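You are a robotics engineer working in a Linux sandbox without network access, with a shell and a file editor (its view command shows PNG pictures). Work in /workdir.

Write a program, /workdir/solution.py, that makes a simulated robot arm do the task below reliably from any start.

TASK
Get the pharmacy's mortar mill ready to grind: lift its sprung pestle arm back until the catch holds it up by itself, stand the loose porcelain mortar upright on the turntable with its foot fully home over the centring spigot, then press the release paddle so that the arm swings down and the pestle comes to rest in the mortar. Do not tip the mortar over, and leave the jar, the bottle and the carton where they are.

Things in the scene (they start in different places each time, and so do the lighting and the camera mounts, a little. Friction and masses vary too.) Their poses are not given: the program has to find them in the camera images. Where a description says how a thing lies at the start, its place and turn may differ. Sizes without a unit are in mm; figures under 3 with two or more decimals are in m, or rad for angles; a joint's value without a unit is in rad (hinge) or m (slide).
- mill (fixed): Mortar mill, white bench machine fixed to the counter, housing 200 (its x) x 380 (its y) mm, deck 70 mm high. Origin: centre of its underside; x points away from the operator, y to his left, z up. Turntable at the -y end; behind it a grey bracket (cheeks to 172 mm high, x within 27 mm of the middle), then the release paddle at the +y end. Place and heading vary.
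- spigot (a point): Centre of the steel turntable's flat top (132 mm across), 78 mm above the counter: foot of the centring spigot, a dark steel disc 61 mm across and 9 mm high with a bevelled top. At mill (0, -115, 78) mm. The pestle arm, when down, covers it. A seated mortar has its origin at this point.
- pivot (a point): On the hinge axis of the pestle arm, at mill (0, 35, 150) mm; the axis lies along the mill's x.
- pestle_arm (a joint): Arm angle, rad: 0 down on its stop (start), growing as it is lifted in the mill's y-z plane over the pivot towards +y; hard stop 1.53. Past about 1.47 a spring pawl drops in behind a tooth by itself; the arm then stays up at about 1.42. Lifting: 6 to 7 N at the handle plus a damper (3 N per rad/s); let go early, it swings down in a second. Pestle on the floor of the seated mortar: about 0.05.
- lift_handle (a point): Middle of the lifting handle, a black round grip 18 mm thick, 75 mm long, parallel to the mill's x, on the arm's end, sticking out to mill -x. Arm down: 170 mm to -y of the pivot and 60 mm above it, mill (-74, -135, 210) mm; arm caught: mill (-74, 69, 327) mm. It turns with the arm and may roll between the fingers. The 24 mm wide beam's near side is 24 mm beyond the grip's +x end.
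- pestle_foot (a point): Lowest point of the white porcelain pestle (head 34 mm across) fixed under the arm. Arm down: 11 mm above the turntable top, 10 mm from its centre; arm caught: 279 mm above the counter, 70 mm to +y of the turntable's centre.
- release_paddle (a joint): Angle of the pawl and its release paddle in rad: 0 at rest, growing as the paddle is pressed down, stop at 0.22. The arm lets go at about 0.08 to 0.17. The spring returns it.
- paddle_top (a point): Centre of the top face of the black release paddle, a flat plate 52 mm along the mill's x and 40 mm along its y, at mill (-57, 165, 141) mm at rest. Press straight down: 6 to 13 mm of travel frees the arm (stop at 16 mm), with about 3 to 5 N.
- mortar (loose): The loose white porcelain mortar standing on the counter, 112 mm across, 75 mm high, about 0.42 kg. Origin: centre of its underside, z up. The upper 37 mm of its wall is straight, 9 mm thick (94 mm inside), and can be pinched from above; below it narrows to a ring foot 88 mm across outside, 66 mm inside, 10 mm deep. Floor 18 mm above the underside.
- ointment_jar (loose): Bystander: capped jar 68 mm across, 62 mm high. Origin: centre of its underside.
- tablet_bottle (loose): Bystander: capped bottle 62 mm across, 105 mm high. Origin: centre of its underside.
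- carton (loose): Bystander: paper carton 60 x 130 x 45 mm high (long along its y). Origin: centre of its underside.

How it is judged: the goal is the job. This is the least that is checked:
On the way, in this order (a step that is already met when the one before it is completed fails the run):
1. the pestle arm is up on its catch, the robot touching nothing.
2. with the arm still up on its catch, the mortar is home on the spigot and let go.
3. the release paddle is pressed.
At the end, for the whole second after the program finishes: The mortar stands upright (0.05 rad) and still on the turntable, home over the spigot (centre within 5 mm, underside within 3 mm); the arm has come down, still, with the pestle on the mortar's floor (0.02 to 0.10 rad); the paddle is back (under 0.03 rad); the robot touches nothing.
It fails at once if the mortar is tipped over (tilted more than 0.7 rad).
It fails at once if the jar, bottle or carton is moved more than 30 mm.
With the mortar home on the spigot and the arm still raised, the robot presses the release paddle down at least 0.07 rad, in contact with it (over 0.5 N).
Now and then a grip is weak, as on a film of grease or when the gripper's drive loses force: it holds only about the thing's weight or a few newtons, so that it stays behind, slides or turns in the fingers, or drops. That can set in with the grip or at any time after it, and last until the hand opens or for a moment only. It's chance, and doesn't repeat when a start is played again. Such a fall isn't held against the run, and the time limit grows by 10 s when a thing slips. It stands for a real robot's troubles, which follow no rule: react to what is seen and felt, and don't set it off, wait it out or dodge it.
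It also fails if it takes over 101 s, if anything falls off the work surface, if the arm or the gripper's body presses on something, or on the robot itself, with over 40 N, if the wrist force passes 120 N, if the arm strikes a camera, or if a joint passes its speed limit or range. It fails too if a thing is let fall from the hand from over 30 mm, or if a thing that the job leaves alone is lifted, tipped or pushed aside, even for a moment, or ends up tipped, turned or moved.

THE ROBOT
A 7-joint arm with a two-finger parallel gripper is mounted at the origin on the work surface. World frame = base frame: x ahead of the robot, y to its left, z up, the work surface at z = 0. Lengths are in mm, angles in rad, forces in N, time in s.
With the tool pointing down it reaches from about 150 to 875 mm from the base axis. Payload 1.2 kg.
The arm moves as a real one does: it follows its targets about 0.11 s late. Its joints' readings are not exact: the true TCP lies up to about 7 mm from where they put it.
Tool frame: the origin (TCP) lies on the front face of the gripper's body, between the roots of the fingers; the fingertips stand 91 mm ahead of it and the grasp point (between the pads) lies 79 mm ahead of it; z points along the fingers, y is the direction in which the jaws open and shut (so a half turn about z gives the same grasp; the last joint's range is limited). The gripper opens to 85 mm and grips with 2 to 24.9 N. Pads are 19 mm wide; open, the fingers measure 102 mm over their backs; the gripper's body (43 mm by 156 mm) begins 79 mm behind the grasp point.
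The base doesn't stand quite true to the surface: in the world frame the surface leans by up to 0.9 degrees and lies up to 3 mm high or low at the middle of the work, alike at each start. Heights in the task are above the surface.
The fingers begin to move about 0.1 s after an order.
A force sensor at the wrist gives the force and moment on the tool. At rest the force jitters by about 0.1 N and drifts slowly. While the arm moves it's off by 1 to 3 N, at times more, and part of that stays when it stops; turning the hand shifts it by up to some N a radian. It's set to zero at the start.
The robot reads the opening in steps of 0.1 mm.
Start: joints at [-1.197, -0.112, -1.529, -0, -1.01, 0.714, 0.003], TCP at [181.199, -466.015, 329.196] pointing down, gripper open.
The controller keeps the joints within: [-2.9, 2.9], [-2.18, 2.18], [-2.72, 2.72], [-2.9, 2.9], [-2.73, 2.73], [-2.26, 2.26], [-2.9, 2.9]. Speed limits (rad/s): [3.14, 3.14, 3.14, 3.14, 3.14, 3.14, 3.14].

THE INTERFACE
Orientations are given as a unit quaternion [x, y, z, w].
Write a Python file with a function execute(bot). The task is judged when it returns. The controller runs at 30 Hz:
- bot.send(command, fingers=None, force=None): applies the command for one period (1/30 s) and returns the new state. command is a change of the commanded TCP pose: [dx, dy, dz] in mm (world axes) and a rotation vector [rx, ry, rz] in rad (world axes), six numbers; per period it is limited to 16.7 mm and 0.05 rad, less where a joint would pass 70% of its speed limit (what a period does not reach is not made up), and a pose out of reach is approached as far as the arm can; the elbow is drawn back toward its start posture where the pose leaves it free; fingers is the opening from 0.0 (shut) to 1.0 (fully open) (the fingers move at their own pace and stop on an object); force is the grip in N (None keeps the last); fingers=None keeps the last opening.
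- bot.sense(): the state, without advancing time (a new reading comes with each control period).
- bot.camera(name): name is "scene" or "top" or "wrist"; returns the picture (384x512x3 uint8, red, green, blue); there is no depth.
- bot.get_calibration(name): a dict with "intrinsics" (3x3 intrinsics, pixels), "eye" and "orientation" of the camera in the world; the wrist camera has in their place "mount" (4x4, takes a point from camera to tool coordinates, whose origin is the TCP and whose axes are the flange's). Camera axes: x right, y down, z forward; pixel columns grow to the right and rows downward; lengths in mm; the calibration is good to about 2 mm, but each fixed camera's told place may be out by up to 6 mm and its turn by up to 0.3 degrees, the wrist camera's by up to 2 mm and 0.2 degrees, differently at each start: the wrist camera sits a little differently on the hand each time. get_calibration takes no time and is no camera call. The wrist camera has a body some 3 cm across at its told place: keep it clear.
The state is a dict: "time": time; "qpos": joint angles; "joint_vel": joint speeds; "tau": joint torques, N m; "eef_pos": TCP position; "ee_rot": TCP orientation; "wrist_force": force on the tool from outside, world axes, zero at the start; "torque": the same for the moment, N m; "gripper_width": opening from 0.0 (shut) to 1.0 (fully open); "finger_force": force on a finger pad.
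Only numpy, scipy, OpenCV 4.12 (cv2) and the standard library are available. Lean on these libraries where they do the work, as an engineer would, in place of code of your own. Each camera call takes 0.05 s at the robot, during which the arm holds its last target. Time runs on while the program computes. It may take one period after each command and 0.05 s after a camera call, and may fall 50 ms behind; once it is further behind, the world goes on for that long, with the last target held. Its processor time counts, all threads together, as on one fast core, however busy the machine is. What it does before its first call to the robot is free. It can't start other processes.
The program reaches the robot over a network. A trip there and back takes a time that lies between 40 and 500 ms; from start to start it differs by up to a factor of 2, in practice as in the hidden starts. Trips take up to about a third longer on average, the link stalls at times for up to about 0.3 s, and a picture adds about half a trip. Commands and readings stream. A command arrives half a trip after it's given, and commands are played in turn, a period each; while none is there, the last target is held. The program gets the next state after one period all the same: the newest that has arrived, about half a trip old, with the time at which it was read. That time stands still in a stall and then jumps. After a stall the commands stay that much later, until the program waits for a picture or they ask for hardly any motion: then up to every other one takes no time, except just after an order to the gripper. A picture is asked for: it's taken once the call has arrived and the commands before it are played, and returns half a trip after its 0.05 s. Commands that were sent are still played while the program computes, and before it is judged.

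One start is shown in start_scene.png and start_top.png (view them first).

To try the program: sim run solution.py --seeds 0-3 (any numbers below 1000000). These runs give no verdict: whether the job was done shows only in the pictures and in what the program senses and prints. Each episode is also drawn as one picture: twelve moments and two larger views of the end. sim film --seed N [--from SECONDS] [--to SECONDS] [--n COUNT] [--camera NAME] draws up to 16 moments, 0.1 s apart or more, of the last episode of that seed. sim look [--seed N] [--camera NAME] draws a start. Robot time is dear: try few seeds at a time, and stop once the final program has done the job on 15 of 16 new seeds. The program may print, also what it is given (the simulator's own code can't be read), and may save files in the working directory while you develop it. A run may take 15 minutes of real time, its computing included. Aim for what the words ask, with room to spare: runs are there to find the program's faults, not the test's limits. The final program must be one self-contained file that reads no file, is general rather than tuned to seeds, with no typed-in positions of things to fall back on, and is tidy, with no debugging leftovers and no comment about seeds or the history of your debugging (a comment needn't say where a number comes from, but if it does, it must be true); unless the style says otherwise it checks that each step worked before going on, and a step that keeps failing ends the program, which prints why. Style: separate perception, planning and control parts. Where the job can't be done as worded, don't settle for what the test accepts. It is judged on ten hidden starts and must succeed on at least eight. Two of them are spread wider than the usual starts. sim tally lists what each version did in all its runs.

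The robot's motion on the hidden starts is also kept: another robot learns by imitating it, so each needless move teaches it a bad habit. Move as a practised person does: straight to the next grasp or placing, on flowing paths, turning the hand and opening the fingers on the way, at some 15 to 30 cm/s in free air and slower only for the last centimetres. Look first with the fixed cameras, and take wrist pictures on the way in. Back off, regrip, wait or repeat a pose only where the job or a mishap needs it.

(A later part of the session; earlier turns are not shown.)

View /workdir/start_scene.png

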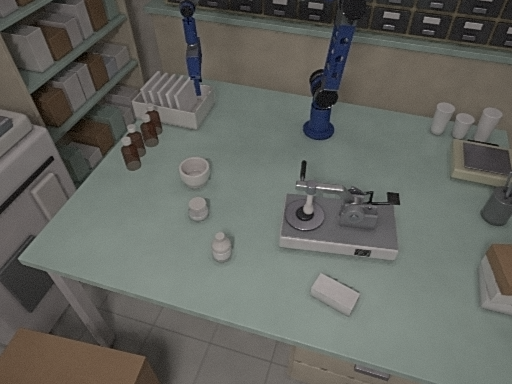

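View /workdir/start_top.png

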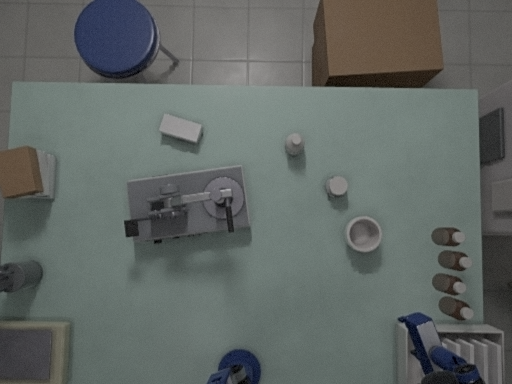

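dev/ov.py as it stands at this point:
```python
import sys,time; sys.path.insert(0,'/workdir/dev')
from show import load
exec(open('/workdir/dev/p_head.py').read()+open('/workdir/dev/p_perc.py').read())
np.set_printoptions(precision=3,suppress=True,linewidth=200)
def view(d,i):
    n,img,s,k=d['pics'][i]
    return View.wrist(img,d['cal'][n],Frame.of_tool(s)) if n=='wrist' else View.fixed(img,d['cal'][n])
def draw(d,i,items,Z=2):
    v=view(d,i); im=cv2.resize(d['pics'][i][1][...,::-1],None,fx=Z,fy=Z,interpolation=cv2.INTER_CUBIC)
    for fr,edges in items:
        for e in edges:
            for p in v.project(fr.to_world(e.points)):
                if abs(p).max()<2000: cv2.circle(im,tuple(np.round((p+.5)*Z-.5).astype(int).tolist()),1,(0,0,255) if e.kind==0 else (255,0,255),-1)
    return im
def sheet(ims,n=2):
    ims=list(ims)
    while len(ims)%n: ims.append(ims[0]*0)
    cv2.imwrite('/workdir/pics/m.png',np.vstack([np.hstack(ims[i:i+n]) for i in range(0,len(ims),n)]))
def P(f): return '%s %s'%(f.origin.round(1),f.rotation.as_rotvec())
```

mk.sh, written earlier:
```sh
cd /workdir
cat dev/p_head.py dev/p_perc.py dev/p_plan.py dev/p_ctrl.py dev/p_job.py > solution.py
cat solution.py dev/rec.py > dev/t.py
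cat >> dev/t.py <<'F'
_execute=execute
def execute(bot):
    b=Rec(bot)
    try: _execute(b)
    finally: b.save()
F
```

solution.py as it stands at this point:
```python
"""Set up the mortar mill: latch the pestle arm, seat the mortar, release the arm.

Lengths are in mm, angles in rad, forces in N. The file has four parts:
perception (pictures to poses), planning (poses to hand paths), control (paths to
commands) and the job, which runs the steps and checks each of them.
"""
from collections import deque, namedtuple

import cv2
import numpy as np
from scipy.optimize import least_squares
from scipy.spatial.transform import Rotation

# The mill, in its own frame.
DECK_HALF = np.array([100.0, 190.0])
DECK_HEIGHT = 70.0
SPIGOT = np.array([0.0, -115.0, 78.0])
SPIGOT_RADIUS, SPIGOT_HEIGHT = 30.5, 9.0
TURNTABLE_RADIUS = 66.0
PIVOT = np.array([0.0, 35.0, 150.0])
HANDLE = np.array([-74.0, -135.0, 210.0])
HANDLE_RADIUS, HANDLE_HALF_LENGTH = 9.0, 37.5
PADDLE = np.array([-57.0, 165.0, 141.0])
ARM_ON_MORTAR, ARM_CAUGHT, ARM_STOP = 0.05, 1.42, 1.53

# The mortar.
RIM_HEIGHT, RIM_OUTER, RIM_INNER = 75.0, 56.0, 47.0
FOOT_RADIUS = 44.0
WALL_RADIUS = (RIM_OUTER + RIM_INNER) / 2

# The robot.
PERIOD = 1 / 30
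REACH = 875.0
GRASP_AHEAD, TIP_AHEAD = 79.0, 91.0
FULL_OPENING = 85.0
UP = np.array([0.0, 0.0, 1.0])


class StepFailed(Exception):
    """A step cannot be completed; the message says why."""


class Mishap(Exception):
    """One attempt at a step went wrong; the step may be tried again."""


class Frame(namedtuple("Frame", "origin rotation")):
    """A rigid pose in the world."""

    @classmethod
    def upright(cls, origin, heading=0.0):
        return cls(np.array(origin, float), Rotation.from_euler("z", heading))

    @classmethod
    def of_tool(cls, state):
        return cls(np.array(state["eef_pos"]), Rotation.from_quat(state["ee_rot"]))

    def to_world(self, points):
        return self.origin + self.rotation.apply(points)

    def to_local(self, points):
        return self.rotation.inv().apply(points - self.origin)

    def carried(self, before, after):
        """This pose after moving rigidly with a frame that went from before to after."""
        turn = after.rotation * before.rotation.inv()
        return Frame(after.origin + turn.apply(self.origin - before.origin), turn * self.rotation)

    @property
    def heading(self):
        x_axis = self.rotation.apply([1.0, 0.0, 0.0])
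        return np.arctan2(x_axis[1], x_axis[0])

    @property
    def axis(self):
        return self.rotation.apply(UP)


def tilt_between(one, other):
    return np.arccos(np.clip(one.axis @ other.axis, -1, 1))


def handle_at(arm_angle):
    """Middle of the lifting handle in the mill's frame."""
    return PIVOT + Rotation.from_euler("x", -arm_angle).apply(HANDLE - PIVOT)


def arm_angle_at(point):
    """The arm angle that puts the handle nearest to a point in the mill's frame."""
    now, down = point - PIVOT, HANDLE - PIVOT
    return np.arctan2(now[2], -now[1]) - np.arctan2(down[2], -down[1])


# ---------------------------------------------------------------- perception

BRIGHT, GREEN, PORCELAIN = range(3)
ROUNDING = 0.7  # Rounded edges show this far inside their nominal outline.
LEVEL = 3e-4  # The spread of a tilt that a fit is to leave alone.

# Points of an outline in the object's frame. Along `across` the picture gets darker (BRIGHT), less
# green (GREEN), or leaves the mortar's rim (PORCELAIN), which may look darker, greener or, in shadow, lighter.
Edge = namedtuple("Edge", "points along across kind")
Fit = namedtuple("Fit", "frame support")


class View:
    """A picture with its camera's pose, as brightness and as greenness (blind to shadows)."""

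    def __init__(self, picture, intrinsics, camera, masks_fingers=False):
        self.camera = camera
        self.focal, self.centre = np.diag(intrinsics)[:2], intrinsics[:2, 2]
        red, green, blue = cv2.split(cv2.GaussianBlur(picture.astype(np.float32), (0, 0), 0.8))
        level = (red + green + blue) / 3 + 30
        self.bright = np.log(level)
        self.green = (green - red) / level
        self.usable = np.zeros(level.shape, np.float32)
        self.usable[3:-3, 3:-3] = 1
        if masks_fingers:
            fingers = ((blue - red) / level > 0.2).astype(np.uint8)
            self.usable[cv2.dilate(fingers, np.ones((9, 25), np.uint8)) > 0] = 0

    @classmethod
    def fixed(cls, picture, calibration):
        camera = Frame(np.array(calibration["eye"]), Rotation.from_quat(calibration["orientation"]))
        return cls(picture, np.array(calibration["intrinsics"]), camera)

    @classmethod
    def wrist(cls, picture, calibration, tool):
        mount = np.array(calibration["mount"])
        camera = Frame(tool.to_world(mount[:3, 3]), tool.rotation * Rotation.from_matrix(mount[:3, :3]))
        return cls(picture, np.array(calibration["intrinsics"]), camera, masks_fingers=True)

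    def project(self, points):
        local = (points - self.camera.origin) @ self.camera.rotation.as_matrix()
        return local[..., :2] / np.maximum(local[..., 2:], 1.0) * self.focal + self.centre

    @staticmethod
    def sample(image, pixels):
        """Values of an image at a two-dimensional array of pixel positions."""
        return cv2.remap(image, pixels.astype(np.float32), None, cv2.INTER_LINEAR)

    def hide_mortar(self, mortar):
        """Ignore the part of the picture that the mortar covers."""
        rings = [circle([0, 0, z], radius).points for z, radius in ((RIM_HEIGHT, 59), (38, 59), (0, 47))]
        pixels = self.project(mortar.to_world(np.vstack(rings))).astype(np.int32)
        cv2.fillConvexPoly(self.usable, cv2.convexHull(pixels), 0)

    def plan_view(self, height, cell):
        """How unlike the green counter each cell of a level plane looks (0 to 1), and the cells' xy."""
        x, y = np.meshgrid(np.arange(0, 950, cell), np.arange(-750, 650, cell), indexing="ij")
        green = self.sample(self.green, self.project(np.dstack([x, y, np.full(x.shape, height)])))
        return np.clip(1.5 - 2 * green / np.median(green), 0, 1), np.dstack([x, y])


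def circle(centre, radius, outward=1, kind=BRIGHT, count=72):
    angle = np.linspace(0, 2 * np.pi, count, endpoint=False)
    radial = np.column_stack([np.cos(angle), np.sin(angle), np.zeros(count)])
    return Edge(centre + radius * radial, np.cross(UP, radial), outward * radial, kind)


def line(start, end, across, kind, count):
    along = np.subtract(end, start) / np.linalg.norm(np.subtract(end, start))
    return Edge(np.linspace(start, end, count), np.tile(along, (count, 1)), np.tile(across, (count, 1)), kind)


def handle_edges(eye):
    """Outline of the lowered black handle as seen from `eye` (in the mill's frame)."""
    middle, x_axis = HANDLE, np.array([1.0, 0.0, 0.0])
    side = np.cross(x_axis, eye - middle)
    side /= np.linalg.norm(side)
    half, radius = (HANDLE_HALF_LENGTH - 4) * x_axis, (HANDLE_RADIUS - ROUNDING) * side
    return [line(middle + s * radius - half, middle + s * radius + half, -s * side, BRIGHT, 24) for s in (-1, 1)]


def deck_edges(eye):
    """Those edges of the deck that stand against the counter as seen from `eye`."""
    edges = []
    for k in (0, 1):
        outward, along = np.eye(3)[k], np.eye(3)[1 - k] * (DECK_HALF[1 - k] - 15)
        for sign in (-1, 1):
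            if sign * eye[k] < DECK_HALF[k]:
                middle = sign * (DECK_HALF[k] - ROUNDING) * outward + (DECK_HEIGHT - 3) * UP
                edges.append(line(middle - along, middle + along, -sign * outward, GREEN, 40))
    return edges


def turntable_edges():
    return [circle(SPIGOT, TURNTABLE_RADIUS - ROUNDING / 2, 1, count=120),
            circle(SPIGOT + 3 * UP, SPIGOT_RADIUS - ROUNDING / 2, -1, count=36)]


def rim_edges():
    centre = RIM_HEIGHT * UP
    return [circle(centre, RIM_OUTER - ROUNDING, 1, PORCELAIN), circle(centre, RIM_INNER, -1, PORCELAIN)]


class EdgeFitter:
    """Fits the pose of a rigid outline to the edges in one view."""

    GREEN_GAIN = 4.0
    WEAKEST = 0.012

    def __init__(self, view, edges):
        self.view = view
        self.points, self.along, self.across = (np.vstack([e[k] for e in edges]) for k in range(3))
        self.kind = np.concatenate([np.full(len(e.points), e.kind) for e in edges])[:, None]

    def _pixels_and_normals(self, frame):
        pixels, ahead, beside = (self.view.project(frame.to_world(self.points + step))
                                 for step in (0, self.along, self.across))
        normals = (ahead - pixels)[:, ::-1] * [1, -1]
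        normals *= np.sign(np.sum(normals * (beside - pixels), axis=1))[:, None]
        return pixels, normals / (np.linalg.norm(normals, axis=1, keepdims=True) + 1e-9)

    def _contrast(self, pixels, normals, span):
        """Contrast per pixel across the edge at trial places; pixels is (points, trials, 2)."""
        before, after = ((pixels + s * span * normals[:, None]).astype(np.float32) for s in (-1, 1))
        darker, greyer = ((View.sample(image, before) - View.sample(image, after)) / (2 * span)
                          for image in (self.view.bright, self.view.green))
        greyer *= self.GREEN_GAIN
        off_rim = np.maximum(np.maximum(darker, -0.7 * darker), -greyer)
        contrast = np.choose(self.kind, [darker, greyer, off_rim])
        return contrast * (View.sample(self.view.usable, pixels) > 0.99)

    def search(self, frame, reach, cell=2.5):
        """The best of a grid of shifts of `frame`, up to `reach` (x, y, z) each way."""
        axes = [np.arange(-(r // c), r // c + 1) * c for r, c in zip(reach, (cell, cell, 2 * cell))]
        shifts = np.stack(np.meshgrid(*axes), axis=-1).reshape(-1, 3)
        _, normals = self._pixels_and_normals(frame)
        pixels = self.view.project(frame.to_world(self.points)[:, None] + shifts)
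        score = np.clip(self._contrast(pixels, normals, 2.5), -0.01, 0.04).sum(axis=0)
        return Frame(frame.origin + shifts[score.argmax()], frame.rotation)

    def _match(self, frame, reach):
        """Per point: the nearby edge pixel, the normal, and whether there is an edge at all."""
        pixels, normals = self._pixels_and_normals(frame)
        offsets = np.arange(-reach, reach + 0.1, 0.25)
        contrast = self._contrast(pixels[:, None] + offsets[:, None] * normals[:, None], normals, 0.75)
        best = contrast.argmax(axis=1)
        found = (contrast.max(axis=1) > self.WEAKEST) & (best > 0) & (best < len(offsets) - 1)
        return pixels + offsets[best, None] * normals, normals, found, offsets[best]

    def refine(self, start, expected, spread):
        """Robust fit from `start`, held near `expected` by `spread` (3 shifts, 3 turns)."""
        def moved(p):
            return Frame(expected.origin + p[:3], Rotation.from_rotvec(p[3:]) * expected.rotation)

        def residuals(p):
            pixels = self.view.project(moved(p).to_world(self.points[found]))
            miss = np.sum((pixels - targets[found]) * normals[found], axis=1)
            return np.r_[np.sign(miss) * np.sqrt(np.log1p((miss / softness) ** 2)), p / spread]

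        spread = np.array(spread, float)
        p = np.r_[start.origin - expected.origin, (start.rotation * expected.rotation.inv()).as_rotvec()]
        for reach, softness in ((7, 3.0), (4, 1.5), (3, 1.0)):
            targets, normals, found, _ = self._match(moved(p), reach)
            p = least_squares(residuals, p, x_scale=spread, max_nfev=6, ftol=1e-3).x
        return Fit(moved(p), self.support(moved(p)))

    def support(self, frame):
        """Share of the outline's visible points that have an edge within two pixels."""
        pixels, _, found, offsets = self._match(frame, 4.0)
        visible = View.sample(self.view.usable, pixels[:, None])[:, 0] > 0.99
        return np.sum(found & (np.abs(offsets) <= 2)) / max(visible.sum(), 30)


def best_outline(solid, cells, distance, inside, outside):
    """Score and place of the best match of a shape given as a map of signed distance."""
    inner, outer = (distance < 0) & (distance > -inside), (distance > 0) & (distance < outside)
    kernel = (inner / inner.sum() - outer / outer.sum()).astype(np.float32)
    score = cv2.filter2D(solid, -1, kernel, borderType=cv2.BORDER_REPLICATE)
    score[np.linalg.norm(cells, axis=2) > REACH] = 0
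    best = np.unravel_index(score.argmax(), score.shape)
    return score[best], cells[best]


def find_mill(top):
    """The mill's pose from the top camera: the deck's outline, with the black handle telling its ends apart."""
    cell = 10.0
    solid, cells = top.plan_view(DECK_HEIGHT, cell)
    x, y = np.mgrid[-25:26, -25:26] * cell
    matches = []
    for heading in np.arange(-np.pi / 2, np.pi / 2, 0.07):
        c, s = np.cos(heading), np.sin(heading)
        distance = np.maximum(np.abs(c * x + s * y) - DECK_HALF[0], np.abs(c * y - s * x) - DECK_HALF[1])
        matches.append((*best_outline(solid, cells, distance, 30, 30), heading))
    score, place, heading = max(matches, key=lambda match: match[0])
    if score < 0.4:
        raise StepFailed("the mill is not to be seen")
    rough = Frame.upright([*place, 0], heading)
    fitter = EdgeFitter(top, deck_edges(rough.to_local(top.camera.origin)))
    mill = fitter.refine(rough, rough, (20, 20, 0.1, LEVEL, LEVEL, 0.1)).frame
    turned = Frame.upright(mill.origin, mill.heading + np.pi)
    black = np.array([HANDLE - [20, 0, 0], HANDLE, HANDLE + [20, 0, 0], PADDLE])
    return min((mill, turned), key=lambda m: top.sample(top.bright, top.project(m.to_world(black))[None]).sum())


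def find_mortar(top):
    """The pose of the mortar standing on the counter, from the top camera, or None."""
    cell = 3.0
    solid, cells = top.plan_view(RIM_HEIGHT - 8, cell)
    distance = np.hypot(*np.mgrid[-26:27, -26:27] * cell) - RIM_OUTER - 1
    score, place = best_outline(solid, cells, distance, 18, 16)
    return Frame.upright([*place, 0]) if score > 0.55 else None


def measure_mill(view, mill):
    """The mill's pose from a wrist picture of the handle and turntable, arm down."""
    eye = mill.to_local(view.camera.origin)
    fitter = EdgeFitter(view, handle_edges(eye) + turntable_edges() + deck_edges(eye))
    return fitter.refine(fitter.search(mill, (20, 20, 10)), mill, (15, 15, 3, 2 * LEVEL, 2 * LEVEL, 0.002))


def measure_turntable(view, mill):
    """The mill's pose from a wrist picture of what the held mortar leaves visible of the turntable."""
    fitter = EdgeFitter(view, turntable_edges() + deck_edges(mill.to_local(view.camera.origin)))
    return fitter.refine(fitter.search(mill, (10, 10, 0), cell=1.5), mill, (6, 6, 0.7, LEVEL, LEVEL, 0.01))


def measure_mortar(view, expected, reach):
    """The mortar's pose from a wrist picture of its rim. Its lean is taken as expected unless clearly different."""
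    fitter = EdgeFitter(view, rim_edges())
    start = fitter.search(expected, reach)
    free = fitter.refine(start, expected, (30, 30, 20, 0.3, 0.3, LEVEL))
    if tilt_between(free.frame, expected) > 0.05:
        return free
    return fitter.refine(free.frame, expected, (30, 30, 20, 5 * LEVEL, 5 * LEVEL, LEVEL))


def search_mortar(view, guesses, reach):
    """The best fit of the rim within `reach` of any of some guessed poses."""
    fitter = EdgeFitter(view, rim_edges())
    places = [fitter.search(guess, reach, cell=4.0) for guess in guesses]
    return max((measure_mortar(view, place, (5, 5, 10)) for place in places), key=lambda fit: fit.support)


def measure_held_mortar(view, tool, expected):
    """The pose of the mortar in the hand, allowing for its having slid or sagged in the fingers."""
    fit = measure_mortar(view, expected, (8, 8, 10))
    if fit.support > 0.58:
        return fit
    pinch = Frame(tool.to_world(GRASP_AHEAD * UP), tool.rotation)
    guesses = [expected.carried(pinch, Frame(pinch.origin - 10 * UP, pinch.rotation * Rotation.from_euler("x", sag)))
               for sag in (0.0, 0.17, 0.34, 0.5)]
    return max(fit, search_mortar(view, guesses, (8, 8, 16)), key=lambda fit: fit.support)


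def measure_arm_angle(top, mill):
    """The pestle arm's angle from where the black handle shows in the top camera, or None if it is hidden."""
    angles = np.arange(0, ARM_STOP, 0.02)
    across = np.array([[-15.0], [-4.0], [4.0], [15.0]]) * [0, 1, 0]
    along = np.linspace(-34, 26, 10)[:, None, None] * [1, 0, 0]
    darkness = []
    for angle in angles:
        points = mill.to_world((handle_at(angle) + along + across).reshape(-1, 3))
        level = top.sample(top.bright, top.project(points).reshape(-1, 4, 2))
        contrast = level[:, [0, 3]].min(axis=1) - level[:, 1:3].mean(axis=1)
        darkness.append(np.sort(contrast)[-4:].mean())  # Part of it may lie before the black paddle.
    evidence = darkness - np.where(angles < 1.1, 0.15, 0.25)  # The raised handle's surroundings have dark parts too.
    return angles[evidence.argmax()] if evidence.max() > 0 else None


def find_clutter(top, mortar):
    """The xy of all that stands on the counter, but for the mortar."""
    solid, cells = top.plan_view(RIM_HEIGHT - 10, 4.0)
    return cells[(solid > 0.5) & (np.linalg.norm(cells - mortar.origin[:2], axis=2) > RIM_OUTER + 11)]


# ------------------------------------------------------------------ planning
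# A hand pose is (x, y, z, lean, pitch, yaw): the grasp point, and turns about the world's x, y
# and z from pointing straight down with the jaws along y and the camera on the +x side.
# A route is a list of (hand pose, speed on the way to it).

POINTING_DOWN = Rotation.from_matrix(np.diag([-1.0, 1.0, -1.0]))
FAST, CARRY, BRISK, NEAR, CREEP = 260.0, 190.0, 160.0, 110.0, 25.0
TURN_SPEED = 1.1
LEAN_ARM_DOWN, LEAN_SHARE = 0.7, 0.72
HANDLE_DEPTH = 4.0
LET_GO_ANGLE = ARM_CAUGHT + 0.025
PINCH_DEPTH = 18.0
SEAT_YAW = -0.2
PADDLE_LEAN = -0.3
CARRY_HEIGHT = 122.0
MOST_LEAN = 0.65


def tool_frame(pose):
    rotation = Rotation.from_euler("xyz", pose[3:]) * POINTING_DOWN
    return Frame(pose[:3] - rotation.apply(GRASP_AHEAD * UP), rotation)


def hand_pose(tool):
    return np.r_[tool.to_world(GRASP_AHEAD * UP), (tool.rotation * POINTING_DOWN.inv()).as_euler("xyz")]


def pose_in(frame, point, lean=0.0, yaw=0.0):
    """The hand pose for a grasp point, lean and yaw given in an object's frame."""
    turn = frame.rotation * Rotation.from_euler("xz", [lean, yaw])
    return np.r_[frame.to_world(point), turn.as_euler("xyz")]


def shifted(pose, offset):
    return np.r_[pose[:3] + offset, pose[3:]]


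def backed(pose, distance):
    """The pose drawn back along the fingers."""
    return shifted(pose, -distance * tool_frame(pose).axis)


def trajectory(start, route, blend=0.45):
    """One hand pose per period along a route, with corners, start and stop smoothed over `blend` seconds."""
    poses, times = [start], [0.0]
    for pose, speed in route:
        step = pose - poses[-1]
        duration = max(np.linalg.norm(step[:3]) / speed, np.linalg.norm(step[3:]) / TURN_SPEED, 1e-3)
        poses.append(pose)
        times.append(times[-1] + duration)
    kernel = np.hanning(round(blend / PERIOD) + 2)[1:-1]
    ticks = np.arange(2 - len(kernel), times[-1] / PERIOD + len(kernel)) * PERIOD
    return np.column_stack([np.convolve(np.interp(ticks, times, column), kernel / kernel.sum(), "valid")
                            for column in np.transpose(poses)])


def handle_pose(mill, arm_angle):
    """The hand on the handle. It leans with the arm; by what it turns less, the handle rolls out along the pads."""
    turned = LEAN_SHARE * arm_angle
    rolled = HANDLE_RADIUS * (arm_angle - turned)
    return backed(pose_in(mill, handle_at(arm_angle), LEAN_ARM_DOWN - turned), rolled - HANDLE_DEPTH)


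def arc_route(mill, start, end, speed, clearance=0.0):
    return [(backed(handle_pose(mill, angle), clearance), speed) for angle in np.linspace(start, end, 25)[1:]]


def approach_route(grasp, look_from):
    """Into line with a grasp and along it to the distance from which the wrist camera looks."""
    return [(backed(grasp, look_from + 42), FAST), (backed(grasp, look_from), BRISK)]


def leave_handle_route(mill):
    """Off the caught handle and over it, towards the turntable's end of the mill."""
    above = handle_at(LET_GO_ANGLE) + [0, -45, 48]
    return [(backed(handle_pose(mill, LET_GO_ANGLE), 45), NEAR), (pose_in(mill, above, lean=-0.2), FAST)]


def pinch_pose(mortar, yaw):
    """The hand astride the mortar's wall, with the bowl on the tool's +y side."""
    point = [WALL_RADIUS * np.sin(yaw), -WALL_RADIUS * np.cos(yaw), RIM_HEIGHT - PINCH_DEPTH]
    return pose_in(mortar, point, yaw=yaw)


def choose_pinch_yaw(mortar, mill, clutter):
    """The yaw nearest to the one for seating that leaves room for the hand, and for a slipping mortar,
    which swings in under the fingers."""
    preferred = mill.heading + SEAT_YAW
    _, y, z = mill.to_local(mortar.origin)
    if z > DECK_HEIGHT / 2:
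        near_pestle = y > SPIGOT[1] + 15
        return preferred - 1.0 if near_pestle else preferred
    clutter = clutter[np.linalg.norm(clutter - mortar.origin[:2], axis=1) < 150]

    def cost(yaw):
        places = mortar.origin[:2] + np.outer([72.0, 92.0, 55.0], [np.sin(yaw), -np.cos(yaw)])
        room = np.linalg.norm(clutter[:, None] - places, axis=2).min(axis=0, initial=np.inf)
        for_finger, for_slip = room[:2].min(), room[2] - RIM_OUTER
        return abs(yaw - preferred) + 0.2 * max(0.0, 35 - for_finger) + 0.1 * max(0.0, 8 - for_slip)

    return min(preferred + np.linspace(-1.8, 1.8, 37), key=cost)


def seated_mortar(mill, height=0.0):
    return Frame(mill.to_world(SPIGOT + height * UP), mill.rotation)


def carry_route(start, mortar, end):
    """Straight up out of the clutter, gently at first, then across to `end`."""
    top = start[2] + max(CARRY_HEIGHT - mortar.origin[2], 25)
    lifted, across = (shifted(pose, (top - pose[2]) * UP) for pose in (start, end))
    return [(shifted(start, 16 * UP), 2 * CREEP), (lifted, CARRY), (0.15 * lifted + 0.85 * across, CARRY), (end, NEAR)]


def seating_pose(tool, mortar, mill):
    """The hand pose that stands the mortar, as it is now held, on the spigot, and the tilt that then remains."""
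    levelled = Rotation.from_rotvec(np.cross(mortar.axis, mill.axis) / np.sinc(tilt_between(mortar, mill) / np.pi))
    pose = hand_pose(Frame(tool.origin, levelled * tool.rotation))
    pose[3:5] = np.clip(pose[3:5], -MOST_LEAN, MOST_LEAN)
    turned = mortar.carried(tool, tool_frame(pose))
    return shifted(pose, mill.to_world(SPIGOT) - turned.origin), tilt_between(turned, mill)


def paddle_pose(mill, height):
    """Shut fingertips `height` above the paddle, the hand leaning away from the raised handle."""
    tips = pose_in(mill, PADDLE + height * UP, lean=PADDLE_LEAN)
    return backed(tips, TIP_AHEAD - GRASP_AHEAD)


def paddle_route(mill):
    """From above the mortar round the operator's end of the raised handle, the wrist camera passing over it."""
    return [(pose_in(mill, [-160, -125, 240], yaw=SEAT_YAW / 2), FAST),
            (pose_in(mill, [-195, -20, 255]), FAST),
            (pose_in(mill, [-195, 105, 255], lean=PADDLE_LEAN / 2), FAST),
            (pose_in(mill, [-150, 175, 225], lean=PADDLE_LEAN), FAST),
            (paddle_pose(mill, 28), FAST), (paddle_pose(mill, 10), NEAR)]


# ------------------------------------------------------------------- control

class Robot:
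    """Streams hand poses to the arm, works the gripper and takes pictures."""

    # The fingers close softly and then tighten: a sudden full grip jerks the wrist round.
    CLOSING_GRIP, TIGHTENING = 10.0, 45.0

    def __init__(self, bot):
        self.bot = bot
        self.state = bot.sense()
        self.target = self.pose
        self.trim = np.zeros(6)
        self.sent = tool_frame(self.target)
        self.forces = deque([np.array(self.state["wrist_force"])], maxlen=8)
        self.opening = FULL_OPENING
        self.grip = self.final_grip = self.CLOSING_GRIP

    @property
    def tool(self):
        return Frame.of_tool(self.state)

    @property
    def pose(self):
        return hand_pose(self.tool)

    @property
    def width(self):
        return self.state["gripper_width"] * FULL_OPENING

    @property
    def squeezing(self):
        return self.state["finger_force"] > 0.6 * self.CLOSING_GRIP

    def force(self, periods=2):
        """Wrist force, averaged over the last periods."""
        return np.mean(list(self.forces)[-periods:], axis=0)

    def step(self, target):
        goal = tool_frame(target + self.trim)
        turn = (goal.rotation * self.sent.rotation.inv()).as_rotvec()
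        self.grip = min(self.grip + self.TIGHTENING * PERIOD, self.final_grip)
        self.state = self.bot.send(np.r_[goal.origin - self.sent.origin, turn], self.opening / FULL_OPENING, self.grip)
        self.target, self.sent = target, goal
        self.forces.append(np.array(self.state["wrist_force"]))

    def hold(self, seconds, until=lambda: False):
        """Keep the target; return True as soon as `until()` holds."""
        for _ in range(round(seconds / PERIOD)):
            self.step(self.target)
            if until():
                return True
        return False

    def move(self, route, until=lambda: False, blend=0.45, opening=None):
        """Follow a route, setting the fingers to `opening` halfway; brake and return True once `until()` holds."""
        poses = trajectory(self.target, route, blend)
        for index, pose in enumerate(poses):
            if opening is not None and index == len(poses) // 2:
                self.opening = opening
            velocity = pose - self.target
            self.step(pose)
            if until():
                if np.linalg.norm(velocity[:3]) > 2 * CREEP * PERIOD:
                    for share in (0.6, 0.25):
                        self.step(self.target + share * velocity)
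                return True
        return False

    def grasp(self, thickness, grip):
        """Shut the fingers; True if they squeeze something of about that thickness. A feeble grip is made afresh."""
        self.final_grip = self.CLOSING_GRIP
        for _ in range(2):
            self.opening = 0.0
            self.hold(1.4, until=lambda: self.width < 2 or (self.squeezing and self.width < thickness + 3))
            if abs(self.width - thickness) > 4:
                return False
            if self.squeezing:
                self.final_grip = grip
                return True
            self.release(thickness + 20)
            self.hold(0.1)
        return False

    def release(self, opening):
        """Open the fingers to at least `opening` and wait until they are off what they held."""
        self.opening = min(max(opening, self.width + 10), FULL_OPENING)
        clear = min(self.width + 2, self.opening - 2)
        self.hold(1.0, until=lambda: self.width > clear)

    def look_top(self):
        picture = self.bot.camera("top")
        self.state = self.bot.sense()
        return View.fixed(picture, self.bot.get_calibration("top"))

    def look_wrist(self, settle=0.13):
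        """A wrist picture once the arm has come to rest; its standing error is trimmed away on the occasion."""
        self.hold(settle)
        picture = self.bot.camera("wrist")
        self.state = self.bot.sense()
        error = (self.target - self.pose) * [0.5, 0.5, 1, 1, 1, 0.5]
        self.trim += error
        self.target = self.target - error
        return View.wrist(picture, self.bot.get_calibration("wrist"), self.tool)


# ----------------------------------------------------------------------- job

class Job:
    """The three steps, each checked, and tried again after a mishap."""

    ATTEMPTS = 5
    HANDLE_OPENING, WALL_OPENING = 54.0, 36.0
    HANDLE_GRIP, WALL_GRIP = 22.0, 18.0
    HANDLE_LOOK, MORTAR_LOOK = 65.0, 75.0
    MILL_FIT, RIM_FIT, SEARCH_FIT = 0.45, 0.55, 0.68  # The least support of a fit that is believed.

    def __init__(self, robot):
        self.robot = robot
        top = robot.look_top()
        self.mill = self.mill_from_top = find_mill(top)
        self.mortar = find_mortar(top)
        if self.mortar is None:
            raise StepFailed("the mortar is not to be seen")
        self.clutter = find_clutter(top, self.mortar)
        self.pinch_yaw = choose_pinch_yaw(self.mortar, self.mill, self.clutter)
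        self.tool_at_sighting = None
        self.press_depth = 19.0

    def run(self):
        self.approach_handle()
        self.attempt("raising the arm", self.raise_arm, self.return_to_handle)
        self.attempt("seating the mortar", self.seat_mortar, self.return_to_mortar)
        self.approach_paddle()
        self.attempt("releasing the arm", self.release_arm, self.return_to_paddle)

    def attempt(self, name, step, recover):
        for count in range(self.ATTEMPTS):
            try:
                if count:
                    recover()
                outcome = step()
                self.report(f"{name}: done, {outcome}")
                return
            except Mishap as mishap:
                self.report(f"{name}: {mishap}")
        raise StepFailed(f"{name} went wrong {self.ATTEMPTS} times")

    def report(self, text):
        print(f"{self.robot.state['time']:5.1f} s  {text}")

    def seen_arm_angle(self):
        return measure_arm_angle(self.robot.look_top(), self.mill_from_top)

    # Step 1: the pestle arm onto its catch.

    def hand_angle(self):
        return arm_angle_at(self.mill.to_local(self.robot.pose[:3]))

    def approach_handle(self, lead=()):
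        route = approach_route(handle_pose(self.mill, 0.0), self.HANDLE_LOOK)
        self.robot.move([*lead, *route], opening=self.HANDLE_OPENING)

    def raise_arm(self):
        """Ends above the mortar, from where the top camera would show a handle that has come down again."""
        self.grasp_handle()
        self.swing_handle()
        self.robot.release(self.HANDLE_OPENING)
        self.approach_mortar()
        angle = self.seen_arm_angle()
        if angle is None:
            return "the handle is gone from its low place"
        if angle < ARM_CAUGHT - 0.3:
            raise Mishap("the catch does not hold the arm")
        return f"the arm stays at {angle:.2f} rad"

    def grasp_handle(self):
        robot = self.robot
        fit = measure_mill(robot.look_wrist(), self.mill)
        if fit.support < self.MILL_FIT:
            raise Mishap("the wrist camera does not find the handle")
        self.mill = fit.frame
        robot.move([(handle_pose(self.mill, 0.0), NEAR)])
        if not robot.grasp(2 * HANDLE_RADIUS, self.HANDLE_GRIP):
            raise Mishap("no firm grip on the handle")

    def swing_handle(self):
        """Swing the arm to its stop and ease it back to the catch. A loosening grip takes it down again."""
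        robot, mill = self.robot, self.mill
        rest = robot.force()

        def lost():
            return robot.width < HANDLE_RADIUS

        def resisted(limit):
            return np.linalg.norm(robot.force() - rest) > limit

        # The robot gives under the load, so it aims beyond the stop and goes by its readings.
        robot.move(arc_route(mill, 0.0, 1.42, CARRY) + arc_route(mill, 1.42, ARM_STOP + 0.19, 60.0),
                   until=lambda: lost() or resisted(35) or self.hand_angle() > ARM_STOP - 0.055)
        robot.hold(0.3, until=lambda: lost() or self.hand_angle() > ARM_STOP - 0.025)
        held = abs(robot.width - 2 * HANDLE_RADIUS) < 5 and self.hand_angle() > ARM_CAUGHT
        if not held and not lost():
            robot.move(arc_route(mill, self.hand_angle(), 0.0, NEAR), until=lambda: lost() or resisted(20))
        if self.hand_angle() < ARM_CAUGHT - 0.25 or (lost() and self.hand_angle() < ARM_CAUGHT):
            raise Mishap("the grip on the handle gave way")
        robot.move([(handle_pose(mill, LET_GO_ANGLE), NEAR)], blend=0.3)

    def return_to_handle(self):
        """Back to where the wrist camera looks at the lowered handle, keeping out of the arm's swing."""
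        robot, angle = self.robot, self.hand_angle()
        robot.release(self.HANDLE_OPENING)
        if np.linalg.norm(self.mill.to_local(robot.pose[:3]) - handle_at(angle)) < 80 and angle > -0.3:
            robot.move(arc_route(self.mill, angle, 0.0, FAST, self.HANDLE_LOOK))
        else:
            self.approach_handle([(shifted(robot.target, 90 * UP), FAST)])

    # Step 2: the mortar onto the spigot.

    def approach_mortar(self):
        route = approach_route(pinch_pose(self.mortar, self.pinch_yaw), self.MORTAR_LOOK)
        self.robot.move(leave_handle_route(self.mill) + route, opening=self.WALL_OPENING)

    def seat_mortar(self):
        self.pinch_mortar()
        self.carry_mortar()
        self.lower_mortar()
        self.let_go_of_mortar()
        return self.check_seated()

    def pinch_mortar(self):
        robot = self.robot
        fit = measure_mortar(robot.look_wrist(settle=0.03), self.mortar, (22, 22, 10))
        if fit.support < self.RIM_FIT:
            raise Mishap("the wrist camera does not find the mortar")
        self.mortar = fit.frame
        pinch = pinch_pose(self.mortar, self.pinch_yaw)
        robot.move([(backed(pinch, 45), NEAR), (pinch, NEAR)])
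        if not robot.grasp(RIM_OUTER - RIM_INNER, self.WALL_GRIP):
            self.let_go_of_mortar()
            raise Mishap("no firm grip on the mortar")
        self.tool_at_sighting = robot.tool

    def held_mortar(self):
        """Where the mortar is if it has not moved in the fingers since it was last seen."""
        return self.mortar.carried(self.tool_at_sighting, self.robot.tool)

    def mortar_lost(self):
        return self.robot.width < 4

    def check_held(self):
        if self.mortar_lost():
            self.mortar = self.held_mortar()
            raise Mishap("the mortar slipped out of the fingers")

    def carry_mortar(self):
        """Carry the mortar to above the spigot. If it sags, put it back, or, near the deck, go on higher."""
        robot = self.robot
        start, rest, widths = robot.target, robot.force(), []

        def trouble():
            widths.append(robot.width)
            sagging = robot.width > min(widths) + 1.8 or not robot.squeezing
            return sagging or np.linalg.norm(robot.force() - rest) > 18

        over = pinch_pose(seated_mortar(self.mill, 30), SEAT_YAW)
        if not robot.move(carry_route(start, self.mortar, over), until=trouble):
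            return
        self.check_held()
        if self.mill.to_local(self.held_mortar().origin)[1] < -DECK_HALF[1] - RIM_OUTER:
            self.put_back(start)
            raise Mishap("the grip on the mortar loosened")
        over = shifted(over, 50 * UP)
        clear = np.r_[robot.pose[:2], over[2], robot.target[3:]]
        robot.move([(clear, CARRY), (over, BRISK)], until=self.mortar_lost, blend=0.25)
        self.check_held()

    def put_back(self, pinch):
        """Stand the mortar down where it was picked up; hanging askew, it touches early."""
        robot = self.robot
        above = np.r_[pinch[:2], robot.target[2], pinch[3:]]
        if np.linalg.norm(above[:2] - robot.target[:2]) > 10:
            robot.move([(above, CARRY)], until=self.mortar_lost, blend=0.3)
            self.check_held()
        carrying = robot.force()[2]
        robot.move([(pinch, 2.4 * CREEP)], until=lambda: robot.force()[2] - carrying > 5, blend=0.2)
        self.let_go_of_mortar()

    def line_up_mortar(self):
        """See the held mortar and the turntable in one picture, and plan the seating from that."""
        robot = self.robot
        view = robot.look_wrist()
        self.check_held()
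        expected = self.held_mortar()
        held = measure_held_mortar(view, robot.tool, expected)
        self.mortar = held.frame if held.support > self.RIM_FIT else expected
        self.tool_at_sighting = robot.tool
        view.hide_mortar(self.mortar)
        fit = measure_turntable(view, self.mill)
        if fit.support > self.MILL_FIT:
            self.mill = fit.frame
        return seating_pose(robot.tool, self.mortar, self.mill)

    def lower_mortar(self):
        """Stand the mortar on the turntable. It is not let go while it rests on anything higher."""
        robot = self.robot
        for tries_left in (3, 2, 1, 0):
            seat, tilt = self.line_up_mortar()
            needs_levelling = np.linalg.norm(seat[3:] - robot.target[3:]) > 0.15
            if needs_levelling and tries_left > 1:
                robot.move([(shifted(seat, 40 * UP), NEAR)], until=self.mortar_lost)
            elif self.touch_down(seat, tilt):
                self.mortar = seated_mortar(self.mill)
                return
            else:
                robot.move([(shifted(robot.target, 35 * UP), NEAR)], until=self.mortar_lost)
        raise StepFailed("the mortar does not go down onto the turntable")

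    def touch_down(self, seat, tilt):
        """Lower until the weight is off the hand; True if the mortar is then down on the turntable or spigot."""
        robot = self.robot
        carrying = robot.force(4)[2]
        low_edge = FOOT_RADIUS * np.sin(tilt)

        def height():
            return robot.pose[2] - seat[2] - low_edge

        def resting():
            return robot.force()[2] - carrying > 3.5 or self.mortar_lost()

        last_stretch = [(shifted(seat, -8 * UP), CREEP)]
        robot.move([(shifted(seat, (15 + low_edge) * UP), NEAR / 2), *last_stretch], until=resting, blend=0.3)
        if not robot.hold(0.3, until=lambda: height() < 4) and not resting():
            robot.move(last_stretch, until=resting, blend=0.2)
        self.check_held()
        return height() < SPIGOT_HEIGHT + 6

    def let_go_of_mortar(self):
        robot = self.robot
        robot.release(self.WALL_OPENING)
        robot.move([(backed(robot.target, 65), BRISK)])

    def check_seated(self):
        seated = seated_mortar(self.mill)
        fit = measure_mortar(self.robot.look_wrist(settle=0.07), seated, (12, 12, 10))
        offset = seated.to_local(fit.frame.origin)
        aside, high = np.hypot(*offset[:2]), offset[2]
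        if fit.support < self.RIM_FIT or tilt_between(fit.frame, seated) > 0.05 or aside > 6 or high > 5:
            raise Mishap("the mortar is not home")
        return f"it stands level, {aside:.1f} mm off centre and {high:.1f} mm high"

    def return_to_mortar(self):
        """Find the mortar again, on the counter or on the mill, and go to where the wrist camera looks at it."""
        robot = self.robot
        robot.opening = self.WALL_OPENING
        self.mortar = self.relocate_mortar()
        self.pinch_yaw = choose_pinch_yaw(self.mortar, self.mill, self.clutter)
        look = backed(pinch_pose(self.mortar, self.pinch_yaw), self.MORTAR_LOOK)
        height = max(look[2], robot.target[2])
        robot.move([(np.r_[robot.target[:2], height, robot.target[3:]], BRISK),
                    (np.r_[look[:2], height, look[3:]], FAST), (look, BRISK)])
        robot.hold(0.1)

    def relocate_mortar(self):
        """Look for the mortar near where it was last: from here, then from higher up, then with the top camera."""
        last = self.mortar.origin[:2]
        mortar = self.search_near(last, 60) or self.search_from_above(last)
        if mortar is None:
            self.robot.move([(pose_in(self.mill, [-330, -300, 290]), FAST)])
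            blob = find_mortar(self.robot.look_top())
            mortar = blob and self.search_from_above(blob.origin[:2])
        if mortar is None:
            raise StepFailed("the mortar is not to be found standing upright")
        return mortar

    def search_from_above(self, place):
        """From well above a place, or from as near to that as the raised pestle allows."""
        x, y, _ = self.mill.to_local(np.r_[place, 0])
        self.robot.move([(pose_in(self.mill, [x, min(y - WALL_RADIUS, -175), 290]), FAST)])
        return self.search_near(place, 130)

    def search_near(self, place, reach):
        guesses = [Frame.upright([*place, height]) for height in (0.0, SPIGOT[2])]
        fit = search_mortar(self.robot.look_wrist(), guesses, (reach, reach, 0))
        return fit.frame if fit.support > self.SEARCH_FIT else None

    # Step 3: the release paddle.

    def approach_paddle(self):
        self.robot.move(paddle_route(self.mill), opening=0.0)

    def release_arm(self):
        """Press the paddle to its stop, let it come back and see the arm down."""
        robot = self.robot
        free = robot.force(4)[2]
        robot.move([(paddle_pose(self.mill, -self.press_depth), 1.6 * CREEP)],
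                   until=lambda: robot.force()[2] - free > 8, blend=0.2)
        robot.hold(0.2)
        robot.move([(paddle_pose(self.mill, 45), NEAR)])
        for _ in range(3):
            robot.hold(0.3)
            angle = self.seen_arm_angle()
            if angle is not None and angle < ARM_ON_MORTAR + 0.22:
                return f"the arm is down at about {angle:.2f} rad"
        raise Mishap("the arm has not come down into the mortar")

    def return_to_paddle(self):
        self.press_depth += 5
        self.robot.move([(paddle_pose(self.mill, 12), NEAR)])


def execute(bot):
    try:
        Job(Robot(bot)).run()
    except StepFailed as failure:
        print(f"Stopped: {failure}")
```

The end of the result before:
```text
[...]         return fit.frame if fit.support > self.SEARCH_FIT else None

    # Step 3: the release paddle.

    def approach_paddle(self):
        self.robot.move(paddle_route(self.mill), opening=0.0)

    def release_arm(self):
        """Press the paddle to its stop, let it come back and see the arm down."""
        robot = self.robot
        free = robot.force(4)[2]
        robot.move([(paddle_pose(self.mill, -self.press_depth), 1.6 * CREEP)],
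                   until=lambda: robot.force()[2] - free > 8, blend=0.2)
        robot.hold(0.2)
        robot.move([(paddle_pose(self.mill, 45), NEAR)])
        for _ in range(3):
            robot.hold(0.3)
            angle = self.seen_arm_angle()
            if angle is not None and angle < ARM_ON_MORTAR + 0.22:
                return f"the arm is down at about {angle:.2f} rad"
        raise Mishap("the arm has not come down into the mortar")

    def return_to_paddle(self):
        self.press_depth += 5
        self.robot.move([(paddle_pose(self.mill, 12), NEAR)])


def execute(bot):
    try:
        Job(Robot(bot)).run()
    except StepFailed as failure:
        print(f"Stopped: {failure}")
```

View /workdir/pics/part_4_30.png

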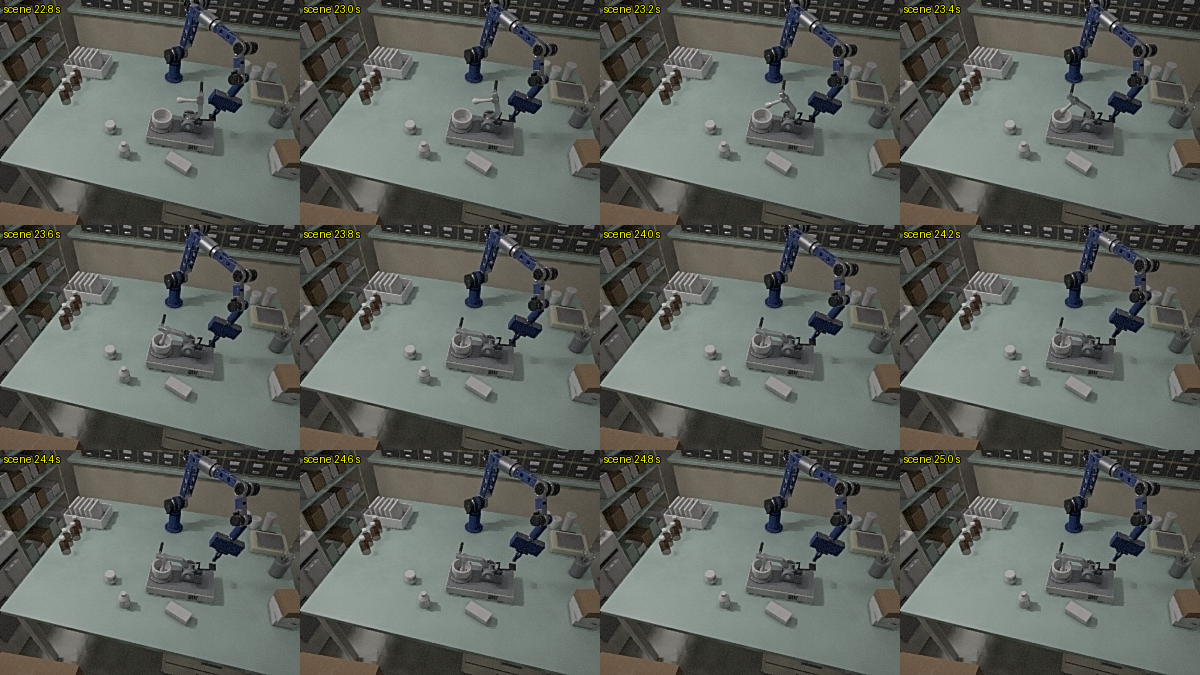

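```bash
cd /workdir/dev; python3 - <<'E'
s=open('p_job.py').read()
s=s.replace('''        robot.hold(0.2)
        robot.move([(paddle_pose(self.mill, 45), NEAR)])
        for _ in range(3):
            robot.hold(0.3)
''','''        robot.hold(0.1)
        robot.move([(paddle_pose(self.mill, 45), NEAR)])
        for _ in range(3):
''').replace('''down at about {angle:.2f} rad"
''','''down at about {angle:.2f} rad"
            robot.hold(0.4)
''')
s=s.replace("arc_route(mill, 0.0, 1.42, CARRY) + arc_route(mill, 1.42, ARM_STOP + 0.19, 60.0)","arc_route(mill, 0.0, ARM_CAUGHT, CARRY) + arc_route(mill, ARM_CAUGHT, ARM_STOP + 0.19, 60.0)")
open('p_job.py','w').write(s)
s=open('p_perc.py').read()
s=s.replace('''    middle, x_axis = HANDLE, np.array([1.0, 0.0, 0.0])
    side = np.cross(x_axis, eye - middle)''','''    x_axis = np.array([1.0, 0.0, 0.0])
    side = np.cross(x_axis, eye - HANDLE)''').replace("line(middle + s * radius - half, middle + s * radius + half","line(HANDLE + s * radius - half, HANDLE + s * radius + half")
open('p_perc.py','w').write(s)
E
python3 - <<'E'
from ov import *
from scipy.ndimage import median_filter
for k in (13,14,15,16,17,12):
    d=load(k); L=d['log']; P_=d['pics']; F=np.array([s['wrist_force'] for s in L]); t=np.array([s['time'] for s in L]); fi=np.array([s['fingers'] for s in L]); z=np.array([s['eef_pos'][2] for s in L])
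    a=P_[-2][3]; b=a+np.argmax(z[a+40:]<245)+40
    r=np.linalg.norm(F-median_filter(F,(31,1)),axis=1)
    c=[p[3] for p in P_ if p[0]=='top'][1]; o=c-np.argmax(fi[:c][::-1]==0)+15
    print(k,'to paddle %.1f'%r[a:b].max(),'to mortar %.1f'%r[o:c].max(),'to handle %.1f'%r[:P_[1][3]].max())
E
cd ..; bash dev/mk.sh; awk 'length>120' solution.py; grep -n DBG solution.py; sim run solution.py --seeds 1000-1007
```

```text
13 to paddle 2.2 to mortar 2.7 to handle 4.2
14 to paddle 2.4 to mortar 3.8 to handle 3.2
15 to paddle 2.8 to mortar 2.2 to handle 2.2
16 to paddle 2.2 to mortar 2.7 to handle 1.7
17 to paddle 1.8 to mortar 2.5 to handle 1.7
12 to paddle 1.9 to mortar 2.6 to handle 1.5
seed 1000: ran (27.43 s, 0.17 s of it while the program computed)
  peaks (forces smoothed over 0.04 s; joint_speed as a share of its limit): {'wrist_N': 13.67, 'joint_speed': 0.3}
  printed:
     12.1 s  raising the arm: done, the arm stays at 1.44 rad
     20.7 s  seating the mortar: done, it stands level, 2.0 mm off centre and 0.9 mm high
     26.1 s  releasing the arm: done, the arm is down at about 0.06 rad
seed 1001: ran (26.92 s, 0.22 s of it while the program computed)
  peaks (forces smoothed over 0.04 s; joint_speed as a share of its limit): {'wrist_N': 13.62, 'joint_speed': 0.33}
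  printed:
     12.0 s  raising the arm: done, the arm stays at 1.44 rad
     20.4 s  seating the mortar: done, it stands level, 0.1 mm off centre and 0.4 mm high
     25.6 s  releasing the arm: done, the arm is down at about 0.08 rad
seed 1002: ran (27.61 s, 0.18 s of it while the program computed)
  peaks (forces smoothed over 0.04 s; joint_speed as a share of its limit): {'wrist_N': 12.07, 'joint_speed': 0.32}
  printed:
     12.2 s  raising the arm: done, the arm stays at 1.46 rad
     21.1 s  seating the mortar: done, it stands level, 1.2 mm off centre and 0.7 mm high
     26.3 s  releasing the arm: done, the arm is down at about 0.10 rad
seed 1003: ran (25.12 s, 0.21 s of it while the program computed)
  peaks (forces smoothed over 0.04 s; joint_speed as a share of its limit): {'wrist_N': 11.52, 'joint_speed': 0.32}
  printed:
     11.1 s  raising the arm: done, the arm stays at 1.46 rad
     18.7 s  seating the mortar: done, it stands level, 0.3 mm off centre and 0.9 mm high
     23.8 s  releasing the arm: done, the arm is down at about 0.08 rad
seed 1004: ran (25.53 s, 0.17 s of it while the program computed)
  peaks (forces smoothed over 0.04 s; joint_speed as a share of its limit): {'wrist_N': 11.78, 'joint_speed': 0.33}
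  printed:
     11.2 s  raising the arm: done, the arm stays at 1.46 rad
     19.0 s  seating the mortar: done, it stands level, 0.9 mm off centre and 1.3 mm high
     24.2 s  releasing the arm: done, the arm is down at about 0.10 rad
seed 1005: ran (26.62 s, 0.17 s of it while the program computed)
  peaks (forces smoothed over 0.04 s; joint_speed as a share of its limit): {'wrist_N': 13.5, 'joint_speed': 0.31}
  printed:
     11.8 s  raising the arm: done, the arm stays at 1.48 rad
     20.2 s  seating the mortar: done, it stands level, 1.2 mm off centre and 0.5 mm high
     25.3 s  releasing the arm: done, the arm is down at about 0.12 rad
seed 1006: ran (27.86 s, 0.19 s of it while the program computed)
  peaks (forces smoothed over 0.04 s; joint_speed as a share of its limit): {'wrist_N': 12.34, 'joint_speed': 0.31}
  printed:
     12.2 s  raising the arm: done, the arm stays at 1.44 rad
     21.4 s  seating the mortar: done, it stands level, 1.6 mm off centre and -1.8 mm high
     26.5 s  releasing the arm: done, the arm is down at about 0.04 rad
seed 1007: ran (26.77 s, 0.17 s of it while the program computed)
  peaks (forces smoothed over 0.04 s; joint_speed as a share of its limit): {'wrist_N': 12.21, 'joint_speed': 0.32}
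  printed:
     11.9 s  raising the arm: done, the arm stays at 1.46 rad
     20.2 s  seating the mortar: done, it stands level, 1.5 mm off centre and -0.3 mm high
     25.4 s  releasing the arm: done, the arm is down at about 0.08 rad
seed 1000 drawn, picture: /workdir/pics/film_28_1000.png
seed 1001 drawn, picture: /workdir/pics/film_28_1001.png
seed 1002 drawn, picture: /workdir/pics/film_28_1002.png
seed 1003 drawn, picture: /workdir/pics/film_28_1003.png
seed 1004 drawn, picture: /workdir/pics/film_28_1004.png
seed 1005 drawn, picture: /workdir/pics/film_28_1005.png
seed 1006 drawn, picture: /workdir/pics/film_28_1006.png
seed 1007 drawn, picture: /workdir/pics/film_28_1007.png
8 run
```

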